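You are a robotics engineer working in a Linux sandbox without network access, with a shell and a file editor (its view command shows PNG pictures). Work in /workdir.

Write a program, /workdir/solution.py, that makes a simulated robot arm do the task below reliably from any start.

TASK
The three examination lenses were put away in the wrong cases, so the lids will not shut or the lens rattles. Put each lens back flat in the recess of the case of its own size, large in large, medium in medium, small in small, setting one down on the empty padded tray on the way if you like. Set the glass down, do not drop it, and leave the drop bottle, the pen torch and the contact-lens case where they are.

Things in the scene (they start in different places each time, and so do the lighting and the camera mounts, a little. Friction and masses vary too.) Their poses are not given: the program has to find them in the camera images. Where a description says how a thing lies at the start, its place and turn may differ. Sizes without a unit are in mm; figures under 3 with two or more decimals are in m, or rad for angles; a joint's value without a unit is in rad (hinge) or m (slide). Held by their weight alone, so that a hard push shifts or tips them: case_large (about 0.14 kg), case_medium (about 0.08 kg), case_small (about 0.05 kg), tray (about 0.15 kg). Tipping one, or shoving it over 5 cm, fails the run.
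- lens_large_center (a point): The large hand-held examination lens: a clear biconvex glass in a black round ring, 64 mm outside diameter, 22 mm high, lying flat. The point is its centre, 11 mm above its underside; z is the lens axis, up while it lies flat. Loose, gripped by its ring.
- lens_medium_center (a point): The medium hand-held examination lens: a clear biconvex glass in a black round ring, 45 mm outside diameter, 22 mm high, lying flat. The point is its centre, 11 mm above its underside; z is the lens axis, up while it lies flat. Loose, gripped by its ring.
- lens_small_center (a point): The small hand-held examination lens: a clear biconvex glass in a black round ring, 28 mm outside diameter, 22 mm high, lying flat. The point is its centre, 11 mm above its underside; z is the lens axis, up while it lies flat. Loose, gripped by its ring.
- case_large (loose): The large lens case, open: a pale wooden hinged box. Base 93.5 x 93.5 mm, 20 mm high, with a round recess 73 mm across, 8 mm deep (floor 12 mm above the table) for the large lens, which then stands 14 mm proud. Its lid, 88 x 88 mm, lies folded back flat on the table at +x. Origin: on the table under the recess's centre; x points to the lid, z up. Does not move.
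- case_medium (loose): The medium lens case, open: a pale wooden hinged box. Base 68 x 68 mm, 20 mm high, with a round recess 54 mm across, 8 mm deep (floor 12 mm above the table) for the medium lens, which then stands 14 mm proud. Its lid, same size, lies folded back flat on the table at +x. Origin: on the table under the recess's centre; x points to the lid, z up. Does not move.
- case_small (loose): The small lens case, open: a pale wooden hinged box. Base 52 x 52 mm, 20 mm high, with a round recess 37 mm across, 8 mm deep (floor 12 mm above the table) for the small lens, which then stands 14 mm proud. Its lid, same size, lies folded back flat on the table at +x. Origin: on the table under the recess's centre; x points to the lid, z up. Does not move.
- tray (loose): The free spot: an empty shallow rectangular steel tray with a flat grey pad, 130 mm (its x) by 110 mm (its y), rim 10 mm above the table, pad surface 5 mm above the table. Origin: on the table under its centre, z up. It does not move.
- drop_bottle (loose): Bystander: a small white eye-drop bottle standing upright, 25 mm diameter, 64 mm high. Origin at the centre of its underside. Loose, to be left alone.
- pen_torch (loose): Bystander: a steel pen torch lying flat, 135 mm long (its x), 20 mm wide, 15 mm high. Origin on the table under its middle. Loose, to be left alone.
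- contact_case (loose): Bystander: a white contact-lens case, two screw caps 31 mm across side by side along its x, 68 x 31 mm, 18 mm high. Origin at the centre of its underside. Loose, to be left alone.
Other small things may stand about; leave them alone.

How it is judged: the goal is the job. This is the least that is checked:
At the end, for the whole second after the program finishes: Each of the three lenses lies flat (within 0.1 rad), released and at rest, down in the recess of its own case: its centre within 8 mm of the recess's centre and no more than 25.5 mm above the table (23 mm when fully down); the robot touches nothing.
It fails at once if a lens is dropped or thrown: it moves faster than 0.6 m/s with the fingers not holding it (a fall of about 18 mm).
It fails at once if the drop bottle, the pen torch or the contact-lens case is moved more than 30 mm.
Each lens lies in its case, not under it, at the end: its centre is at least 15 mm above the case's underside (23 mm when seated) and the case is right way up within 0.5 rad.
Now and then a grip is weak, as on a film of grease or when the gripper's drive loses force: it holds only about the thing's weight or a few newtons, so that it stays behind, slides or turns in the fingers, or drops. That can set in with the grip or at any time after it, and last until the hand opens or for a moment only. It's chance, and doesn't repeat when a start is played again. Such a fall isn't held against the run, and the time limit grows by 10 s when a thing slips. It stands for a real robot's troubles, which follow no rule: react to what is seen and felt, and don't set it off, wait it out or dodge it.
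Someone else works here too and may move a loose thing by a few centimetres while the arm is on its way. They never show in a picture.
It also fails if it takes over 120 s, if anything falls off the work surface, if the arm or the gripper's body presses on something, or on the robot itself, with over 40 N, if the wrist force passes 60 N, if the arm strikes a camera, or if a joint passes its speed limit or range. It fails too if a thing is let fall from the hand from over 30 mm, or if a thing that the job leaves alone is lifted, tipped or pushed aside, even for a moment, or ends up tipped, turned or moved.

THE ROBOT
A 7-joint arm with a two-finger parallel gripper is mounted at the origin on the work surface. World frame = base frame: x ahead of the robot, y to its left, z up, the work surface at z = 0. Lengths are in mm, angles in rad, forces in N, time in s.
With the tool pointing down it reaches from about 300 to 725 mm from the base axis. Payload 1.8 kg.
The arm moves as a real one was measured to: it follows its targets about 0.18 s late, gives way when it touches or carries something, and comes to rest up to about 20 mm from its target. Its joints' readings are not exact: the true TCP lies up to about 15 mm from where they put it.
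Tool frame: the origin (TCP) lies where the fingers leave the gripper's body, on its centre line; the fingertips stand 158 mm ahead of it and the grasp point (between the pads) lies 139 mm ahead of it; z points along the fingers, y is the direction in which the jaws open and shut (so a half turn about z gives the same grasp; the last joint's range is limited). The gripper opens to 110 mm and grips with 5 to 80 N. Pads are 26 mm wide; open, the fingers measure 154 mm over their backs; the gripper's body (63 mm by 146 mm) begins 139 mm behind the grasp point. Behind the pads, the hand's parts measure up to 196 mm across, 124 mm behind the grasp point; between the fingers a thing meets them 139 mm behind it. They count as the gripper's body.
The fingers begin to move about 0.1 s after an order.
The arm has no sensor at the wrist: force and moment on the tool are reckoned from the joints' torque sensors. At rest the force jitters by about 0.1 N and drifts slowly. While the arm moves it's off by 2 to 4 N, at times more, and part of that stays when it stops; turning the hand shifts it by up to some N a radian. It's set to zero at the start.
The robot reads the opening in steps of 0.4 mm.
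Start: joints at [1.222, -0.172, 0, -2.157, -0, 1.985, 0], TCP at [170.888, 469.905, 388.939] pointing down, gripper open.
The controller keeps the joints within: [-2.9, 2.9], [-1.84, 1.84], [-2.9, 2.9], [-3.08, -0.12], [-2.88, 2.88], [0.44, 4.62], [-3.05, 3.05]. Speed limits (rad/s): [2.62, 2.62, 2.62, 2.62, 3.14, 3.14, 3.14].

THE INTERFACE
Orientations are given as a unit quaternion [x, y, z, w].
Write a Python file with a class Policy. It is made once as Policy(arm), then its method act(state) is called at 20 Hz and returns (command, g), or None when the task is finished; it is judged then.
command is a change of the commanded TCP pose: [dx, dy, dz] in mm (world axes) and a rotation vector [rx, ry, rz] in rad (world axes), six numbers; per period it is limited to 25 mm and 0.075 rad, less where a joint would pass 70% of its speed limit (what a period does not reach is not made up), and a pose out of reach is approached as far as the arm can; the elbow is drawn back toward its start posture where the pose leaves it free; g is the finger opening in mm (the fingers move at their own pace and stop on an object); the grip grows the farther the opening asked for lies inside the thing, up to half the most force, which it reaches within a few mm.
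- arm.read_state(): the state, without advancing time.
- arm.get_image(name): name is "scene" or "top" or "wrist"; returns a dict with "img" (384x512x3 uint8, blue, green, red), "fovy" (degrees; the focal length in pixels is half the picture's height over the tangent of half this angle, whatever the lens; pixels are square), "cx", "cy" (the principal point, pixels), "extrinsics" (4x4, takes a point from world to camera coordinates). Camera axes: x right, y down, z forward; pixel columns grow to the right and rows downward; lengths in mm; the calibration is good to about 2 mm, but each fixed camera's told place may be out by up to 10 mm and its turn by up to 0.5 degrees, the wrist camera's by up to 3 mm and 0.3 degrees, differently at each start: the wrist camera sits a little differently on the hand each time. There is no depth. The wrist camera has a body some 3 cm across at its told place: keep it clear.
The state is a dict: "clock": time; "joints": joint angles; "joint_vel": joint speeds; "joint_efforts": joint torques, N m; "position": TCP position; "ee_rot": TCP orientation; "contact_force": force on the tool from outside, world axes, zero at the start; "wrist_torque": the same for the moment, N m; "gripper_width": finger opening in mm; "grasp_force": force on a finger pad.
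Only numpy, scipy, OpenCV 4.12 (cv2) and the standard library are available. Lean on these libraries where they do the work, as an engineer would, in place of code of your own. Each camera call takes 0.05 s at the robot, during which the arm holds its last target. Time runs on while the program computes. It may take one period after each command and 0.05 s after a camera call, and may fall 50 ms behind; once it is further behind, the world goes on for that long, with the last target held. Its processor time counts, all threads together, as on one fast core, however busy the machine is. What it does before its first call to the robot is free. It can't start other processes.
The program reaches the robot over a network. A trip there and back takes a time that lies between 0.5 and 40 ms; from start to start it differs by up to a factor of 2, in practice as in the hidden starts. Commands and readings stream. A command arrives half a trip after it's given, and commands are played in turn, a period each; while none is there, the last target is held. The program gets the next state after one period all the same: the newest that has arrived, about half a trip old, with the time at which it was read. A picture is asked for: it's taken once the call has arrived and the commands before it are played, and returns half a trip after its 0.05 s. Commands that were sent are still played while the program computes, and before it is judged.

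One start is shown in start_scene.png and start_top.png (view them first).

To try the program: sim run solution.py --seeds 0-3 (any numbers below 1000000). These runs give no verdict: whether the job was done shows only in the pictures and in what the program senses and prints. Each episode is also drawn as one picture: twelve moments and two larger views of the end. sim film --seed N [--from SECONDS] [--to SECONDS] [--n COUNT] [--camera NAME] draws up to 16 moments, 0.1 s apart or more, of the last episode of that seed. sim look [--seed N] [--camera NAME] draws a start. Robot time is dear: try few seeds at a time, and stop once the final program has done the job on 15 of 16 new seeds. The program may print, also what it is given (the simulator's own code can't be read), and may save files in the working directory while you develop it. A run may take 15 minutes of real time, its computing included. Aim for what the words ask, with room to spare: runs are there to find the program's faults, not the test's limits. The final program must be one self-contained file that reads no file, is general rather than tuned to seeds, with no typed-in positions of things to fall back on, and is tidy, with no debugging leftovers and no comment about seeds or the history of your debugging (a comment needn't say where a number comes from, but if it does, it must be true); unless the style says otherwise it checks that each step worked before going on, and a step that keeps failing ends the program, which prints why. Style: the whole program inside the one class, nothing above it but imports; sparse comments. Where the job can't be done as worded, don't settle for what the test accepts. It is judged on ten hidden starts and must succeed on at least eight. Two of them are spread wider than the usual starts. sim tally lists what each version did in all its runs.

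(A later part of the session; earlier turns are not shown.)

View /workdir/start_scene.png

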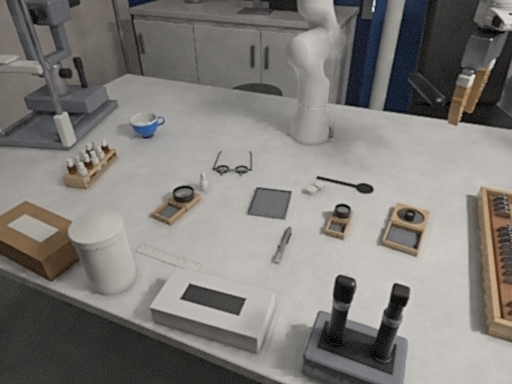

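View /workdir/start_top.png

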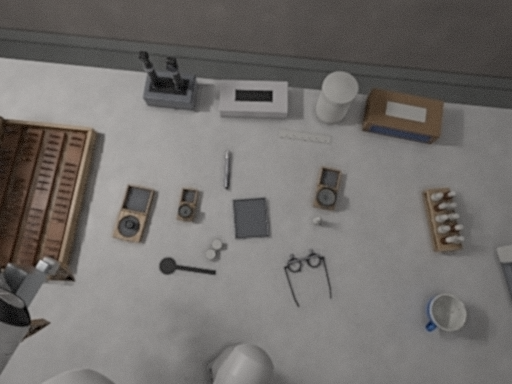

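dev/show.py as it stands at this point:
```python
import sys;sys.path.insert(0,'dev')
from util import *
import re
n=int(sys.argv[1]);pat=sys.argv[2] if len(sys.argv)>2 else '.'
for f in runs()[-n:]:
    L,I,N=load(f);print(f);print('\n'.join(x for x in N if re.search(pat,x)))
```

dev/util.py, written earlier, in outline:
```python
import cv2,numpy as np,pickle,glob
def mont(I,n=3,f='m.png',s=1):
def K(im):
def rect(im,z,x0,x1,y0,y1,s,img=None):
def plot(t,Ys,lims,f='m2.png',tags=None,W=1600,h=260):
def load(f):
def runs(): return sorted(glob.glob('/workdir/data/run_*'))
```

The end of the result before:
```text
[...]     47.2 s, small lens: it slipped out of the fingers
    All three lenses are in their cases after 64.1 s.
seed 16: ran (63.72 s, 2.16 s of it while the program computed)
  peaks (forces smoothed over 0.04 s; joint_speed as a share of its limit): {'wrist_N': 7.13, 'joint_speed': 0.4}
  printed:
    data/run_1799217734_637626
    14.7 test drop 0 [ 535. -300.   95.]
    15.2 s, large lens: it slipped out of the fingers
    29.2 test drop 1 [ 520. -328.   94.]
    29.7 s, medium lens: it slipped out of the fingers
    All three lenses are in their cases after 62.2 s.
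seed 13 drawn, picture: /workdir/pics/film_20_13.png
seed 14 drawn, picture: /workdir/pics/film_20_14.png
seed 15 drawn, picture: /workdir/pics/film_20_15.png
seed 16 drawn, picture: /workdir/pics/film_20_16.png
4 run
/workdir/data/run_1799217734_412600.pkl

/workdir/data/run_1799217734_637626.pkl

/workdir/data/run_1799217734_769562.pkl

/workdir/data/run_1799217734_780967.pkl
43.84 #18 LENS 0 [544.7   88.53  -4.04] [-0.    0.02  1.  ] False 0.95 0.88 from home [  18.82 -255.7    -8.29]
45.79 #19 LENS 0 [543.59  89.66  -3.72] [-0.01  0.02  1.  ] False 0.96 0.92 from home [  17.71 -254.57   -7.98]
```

```bash
cd /workdir; python3 dev/show.py 4 'LENS|LOWER|HELD|tray|case' | cut -c1-130 | awk '/run_/{r=$0} r~/769562/&&$1>38 || r~/780967/'; python3 -c "
import sys;sys.path.insert(0,'dev')
from util import *
R=runs()[-4:]
L,I,N=load(R[2]);A=[i['img'] for i in I[-7:]]
for k in (0,1,3): L,I,N=load(R[k]);A+=[I[-1]['img']]
A+=[I[k]['img'] for k in (17,19)]
mont(A,3)"
```

View /workdir/m.png

View /workdir/pics/film_20_14.png

```text
38.93 #16 case 0 True [616.53  33.11   3.81   0.18]
38.93 #16 LENS 2 [611.46  36.09  15.81] [-0.  0.  1.] True 0.92 0.97 from home [ 101.85 -180.99   13.9 ]
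41.08 #16 LOWER held False touch False err [ 0.17 -0.76  1.27]
44.27 #17 case 0 True [616.18  32.58   0.15   0.17]
44.27 #17 case 2 True [509.09 217.87  -0.51  -0.21]
45.92 #18 case 0 True [617.19  30.95   0.45   0.17]
45.92 #18 case 2 True [507.52 216.59  -5.29  -0.19]
48.31 #19 case 2 True [510.01 215.33   5.12  -0.19]
54.58 #21 case 0 True [613.84  36.74 -12.54   0.18]
54.58 #21 case 1 True [ 601.86 -137.06    2.53    0.1 ]
57.28 #22 case 0 True [617.84  31.27   2.63   0.17]
60.84 #23 tray True [ 495.1  -343.2     4.25   -0.  ]
/workdir/data/run_1799217734_780967.pkl
3.52 #3 case 0 True [526.58 343.42   5.01  -0.13]
3.52 #3 LENS 2 [522.95 339.06  17.01] [-0.  0.  1.] True 0.92 1.0 from home [ 18.95 409.46  17.01]
5.53 #4 case 1 True [577.2  207.36   4.43  -0.26]
5.53 #4 LENS 0 [576.94 207.6   24.43] [-0.  0.  1.] True 0.96 0.88 from home [  50.35 -135.83   19.41]
8.14 #5 case 2 True [500.65 -88.41   2.95   0.15]
8.14 #5 LENS 1 [500.7  -87.98  22.95] [-0.  0.  1.] True 0.96 0.84 from home [ -76.5  -295.35   18.52]
10.26 #6 case 0 True [525.61 342.6    0.44  -0.12]
10.26 #6 case 1 True [577.04 207.62   4.28  -0.26]
10.26 #6 LENS 0 [576.85 207.72  24.28] [-0.  0.  1.] True 0.96 0.78 from home [  51.25 -134.88   23.84]
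11.39 #7 case 0 True [524.99 343.32   0.3   -0.12]
11.39 #7 case 1 True [576.63 208.19   3.9   -0.26]
11.39 #7 LENS 0 [576.41 208.36  23.9 ] [-0.  0.  1.] True 0.96 0.88 from home [  51.42 -134.96   23.61]
13.55 #7 LOWER held False touch False err [0.17 0.03 1.91]
17.30 #8 LENS 0 [545.13  89.44   3.9 ] [-0.  0.  1.] True 0.95 0.88 from home [  20.14 -253.87    3.61]
19.17 #9 case 2 True [500.65 -88.13   2.54   0.15]
19.17 #9 LENS 1 [500.59 -87.8   22.54] [-0.  0.  1.] True 0.95 0.89 from home [ -76.05 -295.98   18.64]
20.75 #10 case 2 True [500.37 -87.22   1.11   0.15]
20.75 #10 LENS 1 [499.79 -86.9   21.11] [-0.  0.  1.] True 0.95 0.89 from home [ -76.84 -295.09   17.21]
22.68 #10 LOWER held False touch False err [ 0.32 -0.08  1.38]
26.18 #11 HELD 1 [ 0.54  0.2  10.77] [-0. -0. -1.] free [ 0.48  0.46 10.48] [ 0.01 -0.02 -1.  ] 0.83
26.18 #11 case 1 True [576.8  207.08   5.58  -0.25]
27.29 #12 HELD 1 [ 0.45  0.24 10.91] [-0. -0. -1.] free [ 0.23  0.64 10.76] [ 0.02 -0.02 -1.  ] 0.87
27.29 #12 case 1 True [576.29 208.17   5.3   -0.25]
29.76 #12 LOWER held True touch False err [0.07 0.02 0.08]
31.86 #13 case 0 True [526.01 343.28  -1.05  -0.12]
31.86 #13 case 1 True [576.97 207.13   4.89  -0.25]
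31.86 #13 LENS 1 [577.72 205.8   16.89] [-0.  0.  1.] True 0.82 0.97 from home [ 0.75 -1.33 12.  ]
33.63 #14 case 0 True [526.46 343.69   4.58  -0.13]
33.63 #14 LENS 2 [522.77 339.25  16.58] [-0. -0.  1.] True 0.93 1.0 from home [ 22.41 426.47  15.47]
34.88 #15 case 0 True [525.88 344.23   4.25  -0.12]
34.88 #15 LENS 2 [522.22 339.85  16.25] [-0.  0.  1.] True 0.94 1.0 from home [ 21.86 427.07  15.14]
37.03 #15 LOWER held False touch False err [ 0.56 -0.16  1.82]
41.08 #16 HELD 2 [-0.39 -0.03 11.46] [ 0.  0. -1.] free [-2.74 -2.65 21.52] [-0.03  0.13 -0.99] 0.21
41.08 #16 case 2 True [500.74 -88.44   1.9    0.15]
41.95 #17 case 2 True [500.5  -88.57   3.15   0.15]
41.95 #17 LENS 2 [500.99 -92.05  15.15] [-0.  0.  1.] True 0.85 1.0 from home [ 0.5  -3.47 12.  ]
43.84 #18 case 1 True [574.89 208.77  -4.54  -0.25]
43.84 #18 LENS 0 [544.7   88.53  -4.04] [-0.    0.02  1.  ] False 0.95 0.88 from home [  18.82 -255.7    -8.29]
45.79 #19 case 1 True [573.61 210.84  -4.33  -0.24]
45.79 #19 LENS 0 [543.59  89.66  -3.72] [-0.01  0.02  1.  ] False 0.96 0.92 from home [  17.71 -254.57   -7.98]
47.73 #19 LOWER held False touch False err [0.28 0.1  1.31]
51.33 #20 HELD 0 [2.31 0.21 5.85] [-0. -0. -1.] free [2.01 0.19 5.84] [ 0.02  0.   -1.  ] 0.85
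51.33 #20 case 0 True [526.6  343.62   4.82  -0.13]
52.45 #21 HELD 0 [ 1.12 -0.04  8.83] [-0. -0. -1.] free [1.48 0.16 6.63] [ 0.03 -0.   -1.  ] 0.75
52.45 #21 case 0 True [525.83 344.43   4.18  -0.12]
54.77 #21 LOWER held True touch False err [-0.   -0.25  2.21]
56.87 #22 case 0 True [526.46 343.39   4.52  -0.12]
56.87 #22 LENS 0 [528.32 341.85  16.52] [-0.  0.  1.] True 0.8 0.97 from home [ 1.86 -1.54 12.  ]
```

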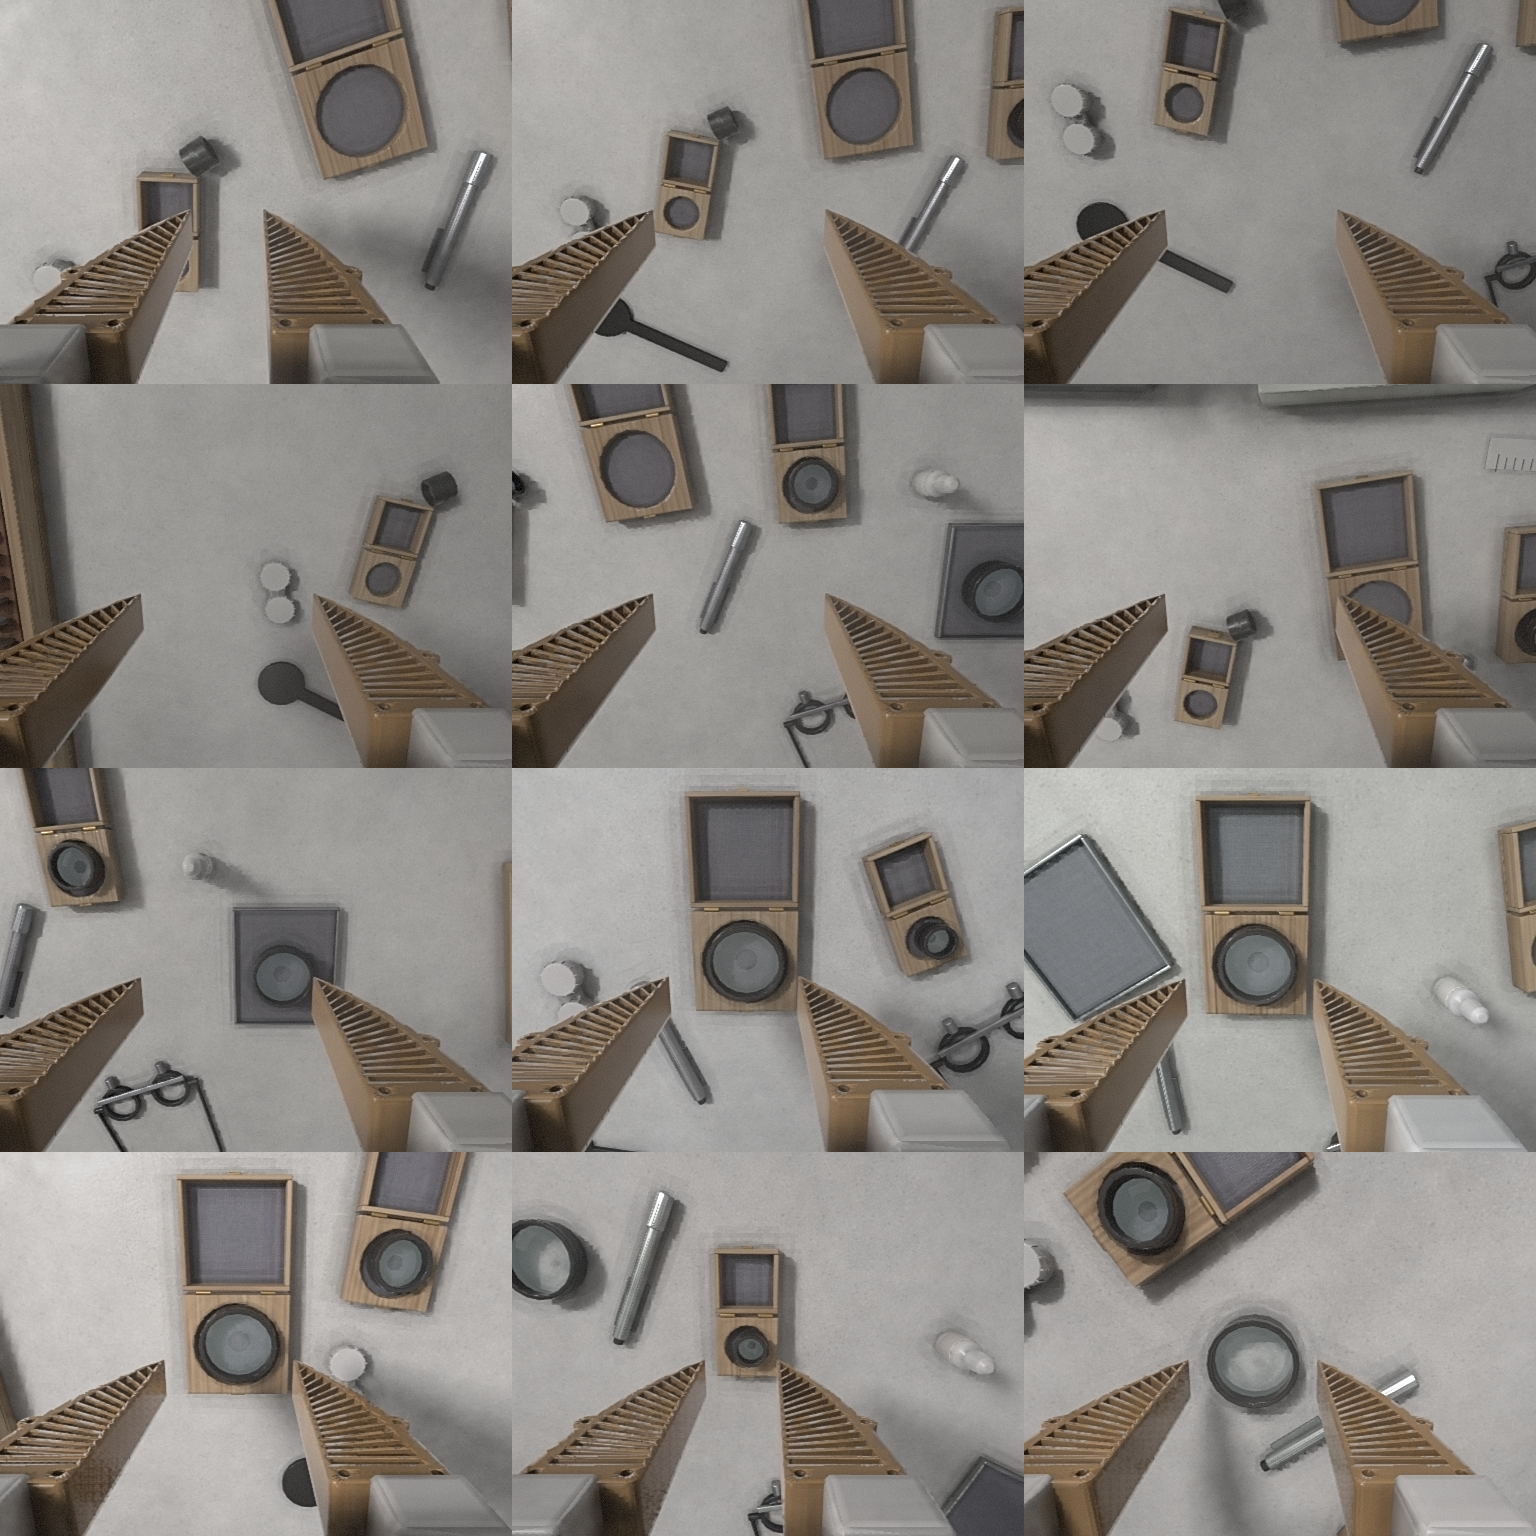

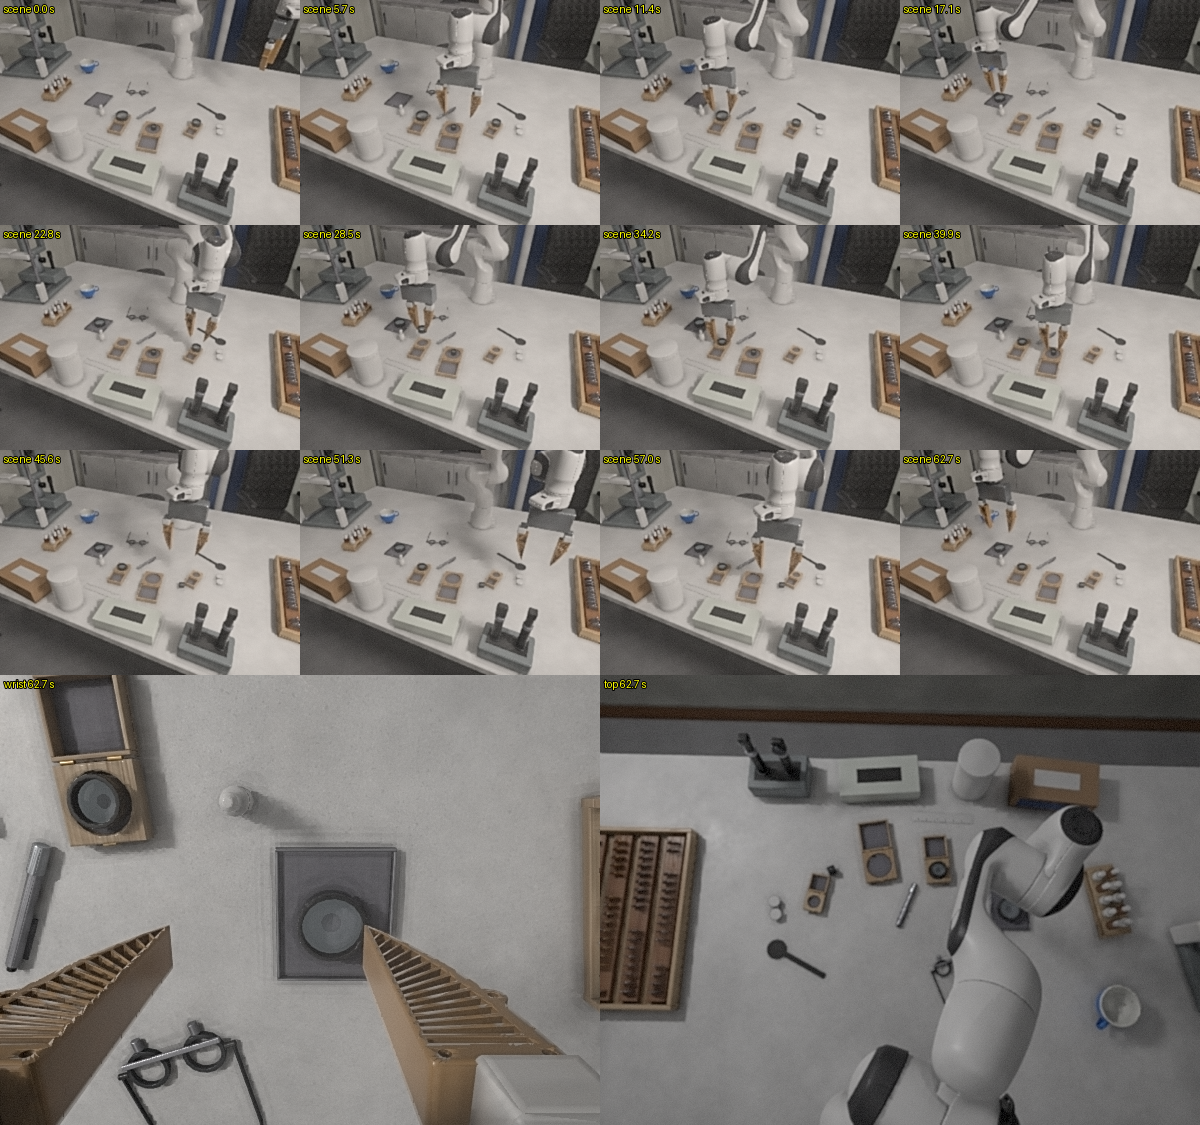

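```bash
cd /workdir && cat -n solution.py | sed -n 1,430p
```

```bash
cd /workdir && cat -n solution.py | sed -n 431,900p
```

```bash
cd /workdir && for f in dev/util.py dev/off.py dev/edit.py dev/wrap.py dev/t6.py dev/t7.py dev/t8.py dev/h_drop.py dev/h_rim.py; do echo "## $f"; cat $f; done; ls data | tail -30; sim tally
```

```text
     1	from collections import deque
     2	from types import SimpleNamespace
     3	
     4	import cv2
     5	import numpy as np
     6	from scipy.optimize import least_squares
     7	from scipy.spatial.transform import Rotation
     8	
     9	
    10	class Policy:
    11	    """Puts each examination lens into the case of its own size.
    12	
    13	    Lens i belongs in case i. A case or the tray is (x, y, table height, yaw); a lens has a base
    14	    (the centre of its underside) and an axis. All of it is kept in the frame of the joint
    15	    readings and measured anew with the wrist camera just before it is needed.
    16	    """
    17	
    18	    NAMES = ("large", "medium", "small")
    19	    LENS_RADIUS = (32.0, 22.5, 14.0)
    20	    GLASS_RADIUS = (27.4, 18.1, 10.5)
    21	    RECESS_RADIUS = (36.5, 27.0, 18.5)
    22	    CASE_SIDE = (88.0, 68.0, 52.0)  # as the cameras show them
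    23	    LENS_HEIGHT, GLASS_HEIGHT = 22.0, 11.6
    24	    CASE_HEIGHT, RECESS_FLOOR, HINGE_GAP, LID_WALL, LID_FLOOR = 20.0, 12.0, 2.0, 4.0, 4.0
    25	    TRAY_HALF, TRAY_PAD, TRAY_RIM = (65.0, 55.0), 5.0, 10.0
    26	
    27	    UP = np.array([0.0, 0.0, 1.0])
    28	    TIP = np.array([0.0, 0.0, 158.0])
    29	    TIP_TO_WRIST = 348.5
    30	    PAD_HALF = 13.0
    31	    GRIP_HEIGHT = 12.0  # fingertips above the underside of the lens
    32	    JAW_MARGIN = 9.0
    33	    SQUEEZE = 17.0  # more than the pads give under a full grip
    34	    TRAVEL_HEIGHT, SEARCH_HEIGHT = 98.0, 160.0
    35	    PERIOD = 0.05
    36	    ATTEMPTS = 6
    37	    LINKS = ((0, 333, 0), (0, 0, -1), (0, 316, 1), (82.5, 0, 1), (-82.5, 384, -1), (0, 0, 1), (88, 0, 1))
    38	    JOINT_SLACK = np.array([0.004, 0.010, 0.004, 0.008, 0.008, 0.018, 0.012])
    39	
    40	    class Failed(Exception):
    41	        """The job cannot go on."""
    42	
    43	    class Retry(Exception):
    44	        """This try at moving a lens did not work."""
    45	
    46	    def __init__(self, arm):
    47	        self.arm = arm
    48	        self.state = None
    49	        self.script = self.job()
    50	        self.cases = [None] * 3
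    51	        self.lenses = [None] * 3
    52	        self.tray = None
    53	        self.held = None
    54	        self.opening = 110.0
    55	        self.camera_shift = np.zeros(3)
    56	
    57	    def act(self, state):
    58	        self.state = state
    59	        try:
    60	            return next(self.script, None)
    61	        except self.Failed as reason:
    62	            print(f"Stopped: {reason}")
    63	            return None
    64	
    65	    # The job
    66	
    67	    def job(self):
    68	        self.start_servo()
    69	        self.calibrate_wrist()
    70	        self.survey_from_top()
    71	        yield from self.inspect_cases(range(3))
    72	        self.tray[2] = min(self.cases, key=lambda case: self.distance(case, self.tray))[2]
    73	        failures = [0, 0, 0]
    74	        while not all(self.is_home(i) for i in range(3)):
    75	            unchecked = set()
    76	            while not all(self.is_home(i) for i in range(3)):
    77	                i, to_tray = self.next_move()
    78	                try:
    79	                    yield from self.pick(i)
    80	                    if abs(self.held.axis[2]) < 0.7:
    81	                        yield from self.turn_flat(i)
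    82	                    else:
    83	                        yield from self.place(i, to_tray)
    84	                except self.Retry as reason:
    85	                    print(f"{self.state['clock']:.1f} s, {self.NAMES[i]} lens: {reason}")
    86	                    failures[i] += 1
    87	                    if self.held is not None:
    88	                        # A falling lens may have struck one that was already home.
    89	                        unchecked |= {j for j in range(3)
    90	                                      if self.is_home(j) and self.distance(self.cases[j], self.pose()[0]) < 120}
    91	                        yield from self.let_go(i)
    92	                    if failures[i] >= self.ATTEMPTS:
    93	                        yield from self.rise()
    94	                        raise self.Failed(f"the {self.NAMES[i]} lens failed {failures[i]} times, last: {reason}")
    95	            yield from self.inspect_cases(unchecked)
    96	        print(f"All three lenses are in their cases after {self.state['clock']:.1f} s.")
    97	
    98	    def inspect_cases(self, which):
    99	        """Measures these cases and the lenses in them."""
   100	        for j in sorted(which, key=lambda j: -self.cases[j][1]):
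   101	            for height in (self.TRAVEL_HEIGHT + 10, self.SEARCH_HEIGHT):
   102	                yield from self.travel(self.cases[j][:2], self.upright(self.cases[j][3]), height)
   103	                view = yield from self.look_at_rest()
   104	                if self.measure_case(view, j):
   105	                    break
   106	            else:
   107	                raise self.Failed(f"the {self.NAMES[j]} case is not where it was last seen")
   108	            if self.is_home(j):
   109	                self.lenses[j] = None
   110	            found = {i: self.find_lens(view, i, self.cases[j], 20, fallen=False)
   111	                     for i in range(3) if self.lenses[i] is None}
   112	            found = {i: lens for i, lens in found.items() if lens is not None}
   113	            if found:
   114	                i = max(found, key=lambda i: found[i].score * found[i].agreement)
   115	                self.lenses[i] = found[i]
   116	        for i in range(3):
   117	            if self.lenses[i] is None:
   118	                yield from self.search(i, self.pose()[0])
   119	
   120	    def is_home(self, i):
   121	        lens, case = self.lenses[i], self.cases[i]
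   122	        return (lens is not None and lens.level and self.distance(lens.base, case) < 6
   123	                and lens.base[2] - case[2] < self.RECESS_FLOOR + 3)
   124	
   125	    def next_move(self):
   126	        """The lens to move now, and whether it has to wait on the tray."""
   127	        def blocks(i, j):
   128	            reach = self.LENS_RADIUS[i] + self.RECESS_RADIUS[j] + 12
   129	            return i != j and self.distance(self.lenses[i].base, self.cases[j]) < reach
   130	
   131	        astray = [i for i in range(3) if not self.is_home(i)]
   132	        for j in astray:
   133	            if not any(blocks(i, j) for i in astray):
   134	                return j, False
   135	        return next(i for i in astray if any(blocks(i, j) for j in astray)), True
   136	
   137	    def pick(self, i):
   138	        grip = self.choose_grip(i)
   139	        self.opening = grip.width + 2 * self.JAW_MARGIN
   140	        yield from self.travel(grip.point[:2], grip.turn)
   141	        for _ in range(self.ATTEMPTS):
   142	            view = yield from self.look_at_rest()
   143	            if not self.measure_lens(view, i, self.lenses[i].base):
   144	                yield from self.search(i, self.pose()[0])
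   145	                raise self.Retry("it had moved")
   146	            grip = self.choose_grip(i)
   147	            self.opening = grip.width + 2 * self.JAW_MARGIN
   148	            if (yield from self.close_in(grip.point, grip.turn)):
   149	                break
   150	        else:
   151	            raise self.Retry("the hand could not be lined up with it")
   152	        touched = yield from self.lower(grip.point, grip.turn, 28, gate=grip.point[2] + 15, tolerance=3.0)
   153	        if touched and self.pose()[0][2] > grip.point[2] + 3.5:
   154	            raise self.Retry("the fingers met something on the way down")
   155	        for _ in range(3):
   156	            yield from self.move_fingers(grip.width - self.SQUEEZE)
   157	            width, force = self.state["gripper_width"], self.state["grasp_force"]
   158	            if force > 20 and width < grip.width + 2:
   159	                break
   160	            print(f"{self.state['clock']:.1f} s, {self.NAMES[i]} lens: grip of {force:.0f} N at {width:.0f} mm")
   161	            yield from self.move_fingers(grip.width + 2 * self.JAW_MARGIN)
   162	            if abs(width - grip.width) > 5:
   163	                raise self.Retry("the fingers missed it")
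   164	        else:
   165	            raise self.Retry("the grip stays weak")
   166	        tip, turn = self.pose()
   167	        lens, self.lenses[i] = self.lenses[i], None
   168	        self.held = SimpleNamespace(base=turn.inv().apply(lens.base - tip), axis=turn.inv().apply(lens.axis))
   169	        self.held.base[1] = -self.LENS_HEIGHT / 2 * self.held.axis[1]
   170	
   171	    def place(self, i, to_tray):
   172	        """Sets the held lens down on the tray or in its case."""
   173	        for allowance in (4.5, 6.0, 11.0):
   174	            tip, turn = yield from self.line_up(i, to_tray)
   175	            # A weak grip lets the lens slide up, so the touch may not be felt: the fingertips stop short anyway.
   176	            top = self.tray[2] + self.TRAY_PAD if to_tray else self.cases[i][2] + self.CASE_HEIGHT
   177	            lowest = top + 1.5 + self.PAD_HALF * abs(turn.as_matrix()[2, 0])
   178	            end = np.r_[tip[:2], max(tip[2] - 10, lowest)]
   179	            touched = yield from self.lower(end, turn, 22, gate=tip[2] + 13, tolerance=1.5)
   180	            if not touched or self.pose()[0][2] < tip[2] + allowance + 3 * to_tray:
   181	                break
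   182	        else:
   183	            raise self.Failed(f"something is in the way of the {self.NAMES[i]} lens")
   184	        if to_tray and touched and self.state["grasp_force"] > 30:
   185	            self.tray[2] += np.clip(self.pose()[0][2] - tip[2], -5, 5)
   186	        elif not to_tray and self.pose()[0][2] < lowest + 0.5:
   187	            # Opened wide this low, the fingertips could catch the edge of the recess.
   188	            self.held = None
   189	            yield from self.move_fingers(2 * self.LENS_RADIUS[i] + 2)
   190	            yield from self.glide(np.r_[self.goal[:2], self.pose()[0][2] + 8], self.turn, 25)
   191	        yield from self.let_go(i)
   192	        if not to_tray and not self.is_home(i):
   193	            raise self.Retry("it did not go down into the recess")
   194	
   195	    def line_up(self, i, to_tray):
   196	        """Brings the held lens close above its spot; returns the hand pose that would seat it."""
   197	        site, floor = (self.tray, self.TRAY_PAD) if to_tray else (self.cases[i], self.RECESS_FLOOR)
   198	        yield from self.travel(site[:2], self.upright(site[3]))
   199	        for _ in range(self.ATTEMPTS):
   200	            view = yield from self.look_at_rest()
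   201	            base, axis = self.measure_held(view, i)
   202	            if not (self.measure_tray(view) if to_tray else self.measure_case(view, i)):
   203	                yield from self.travel(site[:2], self.upright(site[3]), self.SEARCH_HEIGHT)
   204	                continue
   205	            site = self.tray if to_tray else self.cases[i]
   206	            turn = self.upright(site[3])
   207	            turn = self.lean_within_reach(site, self.lean_to(turn.apply(axis)).inv()) * turn
   208	            tip = site[:3] + floor * self.UP - turn.apply(base)
   209	            if (yield from self.close_in(tip, turn)):
   210	                return tip, turn
   211	        raise self.Failed(f"could not line the {self.NAMES[i]} lens up with its spot")
   212	
   213	    def close_in(self, point, turn):
   214	        """One move towards hovering just above a pose; returns True if the hand was already there."""
   215	        tip = self.pose()[0]
   216	        high = tip[2] > point[2] + 48
   217	        if self.distance(point, tip) > (24 if high else 12) or (turn * self.turn.inv()).magnitude() > 0.2:
   218	            yield from self.travel(point[:2], turn)
   219	        elif high:
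   220	            yield from self.lower(point + 35 * self.UP, turn, 70)
   221	        else:
   222	            return True
   223	        return False
   224	
   225	    def turn_flat(self, i):
   226	        """Deals with a lens picked up on its side, on a clear part of the table.
   227	
   228	        Held by its round, it is set on its edge well past its balance and settles on its face.
   229	        Held by its faces, it is laid down again where the fingers can get at its round.
   230	        """
   231	        spot = self.free_spot()
   232	        outward = np.arctan2(spot[1], spot[0])
   233	        by_round = abs(self.held.axis[0]) > 0.7
   234	        turn = self.upright(outward, 1) * Rotation.from_euler("y", 0.98) if by_round else self.upright(0.6)
   235	        ring = self.ring(i, turn.apply(self.held.base), turn.apply(self.held.axis))
   236	        tip = np.r_[spot, self.table_height(spot) - ring[:, 2].min()]
   237	        yield from self.travel(spot, self.upright(outward, 1))
   238	        yield from self.travel(spot, turn)
   239	        yield from self.lower(tip + 25 * self.UP, turn, 70)
   240	        if not (yield from self.lower(tip - 14 * self.UP, turn, 22)):
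   241	            raise self.Failed(f"the {self.NAMES[i]} lens did not meet the table")
   242	        yield from self.let_go(i)
   243	
   244	    def let_go(self, i):
   245	        """Opens the fingers, gets clear and sees where the lens has come to lie."""
   246	        self.held = None
   247	        spot, _ = self.pose()
   248	        self.goal = np.r_[self.goal[:2], max(self.goal[2], spot[2])] if spot[2] < 60 else spot
   249	        yield from self.move_fingers(2 * (self.LENS_RADIUS[i] + self.JAW_MARGIN))
   250	        yield from self.rise()
   251	        if self.turn.apply(self.UP)[2] > -0.95:
   252	            yield from self.travel(spot[:2], self.upright(0))
   253	        view = yield from self.look_at_rest()
   254	        if not self.measure_lens(view, i, spot):
   255	            yield from self.search(i, spot)
   256	
   257	    def search(self, i, near):
   258	        """Looks for lens i from above, in widening steps around a point."""
   259	        self.lenses[i] = None
   260	        self.opening = 110.0
   261	        for dx, dy in ((-20, 0), (-130, 0), (-40, 220), (-40, -220), (100, 0), (-40, 440), (-40, -440)):
   262	            spot = near[:2] + [dx, dy]
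   263	            if abs(spot[1]) > 560:
   264	                continue
   265	            yield from self.travel(spot, self.upright(0), self.SEARCH_HEIGHT)
   266	            view = yield from self.look_at_rest()
   267	            if self.measure_lens(view, i, self.goal, 185):
   268	                return
   269	        raise self.Failed(f"the {self.NAMES[i]} lens is nowhere to be seen")
   270	
   271	    def choose_grip(self, i):
   272	        """The grip, square to the lens, that keeps the fingertips clearest of everything else."""
   273	        lens, radius = self.lenses[i], self.LENS_RADIUS[i]
   274	        site = min(self.cases + [self.tray], key=lambda site: self.distance(site, lens.base))
   275	        grips = []
   276	        if lens.axis[2] > 0.7:
   277	            lean = self.lean_within_reach(lens.base, self.lean_to(lens.axis))
   278	            point = lens.base + self.GRIP_HEIGHT * lens.axis
   279	            for swing in np.arange(-8, 9) * np.pi / 16:
   280	                turn = lean * self.upright(np.clip(site[3], -0.6, 0.6) + swing, 1.7)
   281	                grips.append(SimpleNamespace(point=point, turn=turn, width=2 * radius, cost=0.03 * abs(swing)))
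   282	        else:
   283	            along = np.r_[lens.axis[:2], 0] / np.hypot(*lens.axis[:2])
   284	            lean = self.lean_within_reach(lens.base, Rotation.align_vectors([lens.axis], [along])[0])
   285	            centre, yaw = lens.base + self.LENS_HEIGHT / 2 * lens.axis, np.arctan2(along[1], along[0])
   286	            for swing, rise, width, cost in ((0, -5, 2 * radius, 0), (np.pi / 2, radius - 7, self.LENS_HEIGHT, 0.3)):
   287	                turn = lean * self.upright((yaw + swing + np.pi / 2) % np.pi - np.pi / 2, 1.7)
   288	                grips.append(SimpleNamespace(point=centre + lean.apply(rise * self.UP), turn=turn, width=width, cost=cost))
   289	        across, out = (grid.ravel() for grid in np.meshgrid(np.linspace(-15, 15, 7), np.arange(3, 30, 3)))
   290	        back = 1.5 * np.maximum(out - self.JAW_MARGIN - 5, 0)
   291	        for grip in grips:
   292	            finger = np.c_[across, grip.width / 2 + out, -back]
   293	            points = grip.point + grip.turn.apply(np.vstack([finger, finger * [1, -1, 1]]))
   294	            surface, bare = self.surface(points, i)
   295	            low = bare & (grip.point[2] < surface + 16)
   296	            if self.distance(grip.point, self.goal) < 25:
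   297	                grip.cost += 0.15 * ((grip.turn * self.turn.inv()).magnitude() > 0.15)
   298	            grip.cost += np.maximum(surface + 2.5 - points[:, 2], 0).mean()
   299	            grip.cost += (self.sample(lens.clutter, self.project(lens.camera, points))[:, 0] * low).mean()
   300	        return min(grips, key=lambda grip: grip.cost)
   301	
   302	    # What lies where
   303	
   304	    @staticmethod
   305	    def distance(a, b):
   306	        return np.hypot(a[0] - b[0], a[1] - b[1])
   307	
   308	    @staticmethod
   309	    def to_local(site, points):
   310	        return Rotation.from_euler("z", -site[3]).apply(points - site[:3])
   311	
   312	    def table_height(self, near):
   313	        return min(self.cases + [self.tray], key=lambda site: self.distance(site, near))[2]
   314	
   315	    def surface(self, points, i):
   316	        """Height of what is known to lie under each point, lens i aside, and where that is the bare table."""
   317	        table = self.table_height(points.mean(0))
   318	        height = np.zeros(len(points))
   319	        inside = (np.abs(self.to_local(self.tray, points)[:, :2]) - self.TRAY_HALF).max(1)
   320	        height[inside < 0] = self.TRAY_RIM
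   321	        height[inside < -4] = self.TRAY_PAD
   322	        for case, side, recess in zip(self.cases, self.CASE_SIDE, self.RECESS_RADIUS):
   323	            x, y, _ = self.to_local(case, points).T
   324	            in_lid = np.maximum(abs(x - side - self.HINGE_GAP), abs(y)) - side / 2
   325	            height[(np.maximum(abs(x), abs(y)) < side / 2) | (in_lid < 0)] = self.CASE_HEIGHT
   326	            height[np.hypot(x, y) < recess] = self.RECESS_FLOOR
   327	            height[in_lid < -self.LID_WALL] = self.LID_FLOOR
   328	        for k, lens in enumerate(self.lenses):
   329	            if k != i and lens is not None:
   330	                height[self.distance(points.T, lens.base) < self.LENS_RADIUS[k]] = lens.base[2] + self.LENS_HEIGHT - table
   331	        return table + height, height == 0
   332	
   333	    def survey_from_top(self):
   334	        self.overview = view = self.look("top")
   335	        centre, reach = np.array([520.0, 0, 0, 0]), (240, 520)
   336	        for j in range(3):
   337	            self.cases[j] = self.match_case(view, j, centre, reach, np.arange(-1.2, 1.21, 0.12))
   338	            if self.cases[j] is None:
   339	                raise self.Failed(f"the top camera does not show the {self.NAMES[j]} case")
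   340	            self.hide_case(view, j)
   341	        self.tray = self.match_tray(view, centre, reach, np.arange(-1.5, 1.51, 0.15))
   342	        if self.tray is None:
   343	            raise self.Failed("the top camera does not show the tray")
   344	
   345	    def free_spot(self):
   346	        """A nearby place with nothing around it, far enough out for the hand to point outward."""
   347	        view = self.overview
   348	        grey = np.clip(cv2.GaussianBlur(view.green, (0, 0), 1) * 170, 0, 255).astype(np.uint8)
   349	        plain = (cv2.absdiff(grey, cv2.medianBlur(grey, 31)) < 8) & (view.visible > 0.5)
   350	        plain &= abs(view.green - 1) < 0.3
   351	        room = cv2.distanceTransform(plain.astype(np.uint8), cv2.DIST_L2, 5)
   352	        spots = np.array([[r * np.cos(a), r * np.sin(a), 0] for r in range(520, 690, 15) for a in np.arange(-0.8, 0.8, 0.025)])
   353	        scale = np.linalg.norm(np.ptp(self.project(view.camera, spots[0] + np.array([[0, 0, 0], [0, 1.0, 0]])), axis=0))
   354	        clear = self.sample(room, self.project(view.camera, spots))[:, 0] / scale
   355	        for site, size in [(self.tray, 85)] + [(case, 0.7 * side) for case, side in zip(self.cases, self.CASE_SIDE)]:
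   356	            clear = np.minimum(clear, self.distance(spots.T, site) - size)
   357	        return spots[np.argmax(np.minimum(clear, 100) - 0.03 * self.distance(spots.T, self.goal)), :2]
   358	
   359	    def measure_tray(self, view):
   360	        view = SimpleNamespace(**{**vars(view), "visible": view.visible.copy()})
   361	        for j in range(3):
   362	            self.hide_case(view, j)
   363	        tray = self.match_tray(view, self.tray, (80, 80), self.tray[3] + np.arange(-0.5, 0.51, 0.1))
   364	        if tray is not None:
   365	            self.tray = tray
   366	        return tray is not None
   367	
   368	    def measure_case(self, view, j):
   369	        case = self.match_case(view, j, self.cases[j], (75, 75), self.cases[j][3] + np.arange(-0.48, 0.5, 0.08))
   370	        if case is None:
   371	            return False
   372	        outline = self.case_outline(j, self.to_local(case, view.eye))
   373	
   374	        def model(p):
   375	            return self.transform(outline, Rotation.from_euler("z", p[3]), p[:3])
   376	
   377	        case, agree = self.fit_edges(view, view.warmth, model, case, (20, 20, 15, 0.3), (8, 4, 2), 0.018)
   378	        if agree.sum() < 36 or abs(case[2]) > 22:
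   379	            return False
   380	        # A lens lying in the case goes where the case goes.
   381	        for lens in self.lenses:
   382	            if lens is not None and self.distance(lens.base, self.cases[j]) < self.RECESS_RADIUS[j]:
   383	                lens.base = lens.base + case[:3] - self.cases[j][:3]
   384	        self.cases[j] = case
   385	        return True
   386	
   387	    def measure_lens(self, view, i, near, reach=62):
   388	        """Updates lens i and what it may lie on."""
   389	        for j in range(3):
   390	            if self.distance(self.cases[j], near) < min(reach + self.CASE_SIDE[j], 150):
   391	                self.measure_case(view, j)
   392	        if self.distance(self.tray, near) < 100:
   393	            self.measure_tray(view)
   394	        lens = self.find_lens(view, i, near, reach)
   395	        if lens is not None:
   396	            self.lenses[i] = lens
   397	        return lens is not None
   398	
   399	    def measure_held(self, view, i):
   400	        """Base and axis of the held lens, from the fingertips and in tool axes; hides it in the view."""
   401	        tip = view.position + view.turn.apply(self.TIP)
   402	        base, axis = self.held.base, self.held.axis
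   403	        shifts = np.array([[x, 0, z] for x in np.arange(-12.0, 13) for z in (-4, 0, 4, 8)])
   404	        bases = tip + view.turn.apply(base + shifts)
   405	        best = self.ring_scores(view, i, bases, view.turn.apply(axis)).argmax()
   406	        lens = self.fit_lens(view, i, bases[best], view.turn.apply(axis), (10, 10, 5, 0.2, 0.2))
   407	        if lens.agreement > 0.45:
   408	            seen, seen_axis = view.turn.inv().apply([lens.base - tip, lens.axis])
   409	            if seen_axis @ axis < np.cos(0.1) and lens.agreement > 0.7:
   410	                base, axis = seen, seen_axis
   411	            else:
   412	                # Distance is poorly seen: unless the lens has clearly slid, the depth of the grip counts as much.
   413	                glass = seen + 16 * seen_axis
   414	                ray = view.turn.inv().apply(view.eye - tip) - glass
   415	                slid = glass[2] - (base + 16 * axis)[2]
   416	                base = glass - 16 * axis - (0.5 * slid * ray / ray[2] if abs(slid) < 5 else 0)
   417	        self.hide(view, self.ring(i, tip + view.turn.apply(base), view.turn.apply(axis)))
   418	        return base, axis
   419	
   420	    # Lenses in a picture
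   421	
   422	    def lean_to(self, axis):
   423	        """The shortest turn that takes straight up to this direction."""
   424	        normal = np.cross(self.UP, axis)
   425	        size = np.linalg.norm(normal)
   426	        return Rotation.from_rotvec(normal * np.arctan2(size, axis[2]) / max(size, 1e-9))
   427	
   428	    def ring(self, i, base, axis):
   429	        """Points around both outer edges of a lens."""
   430	        angles = np.linspace(0, 2 * np.pi, 24)
```

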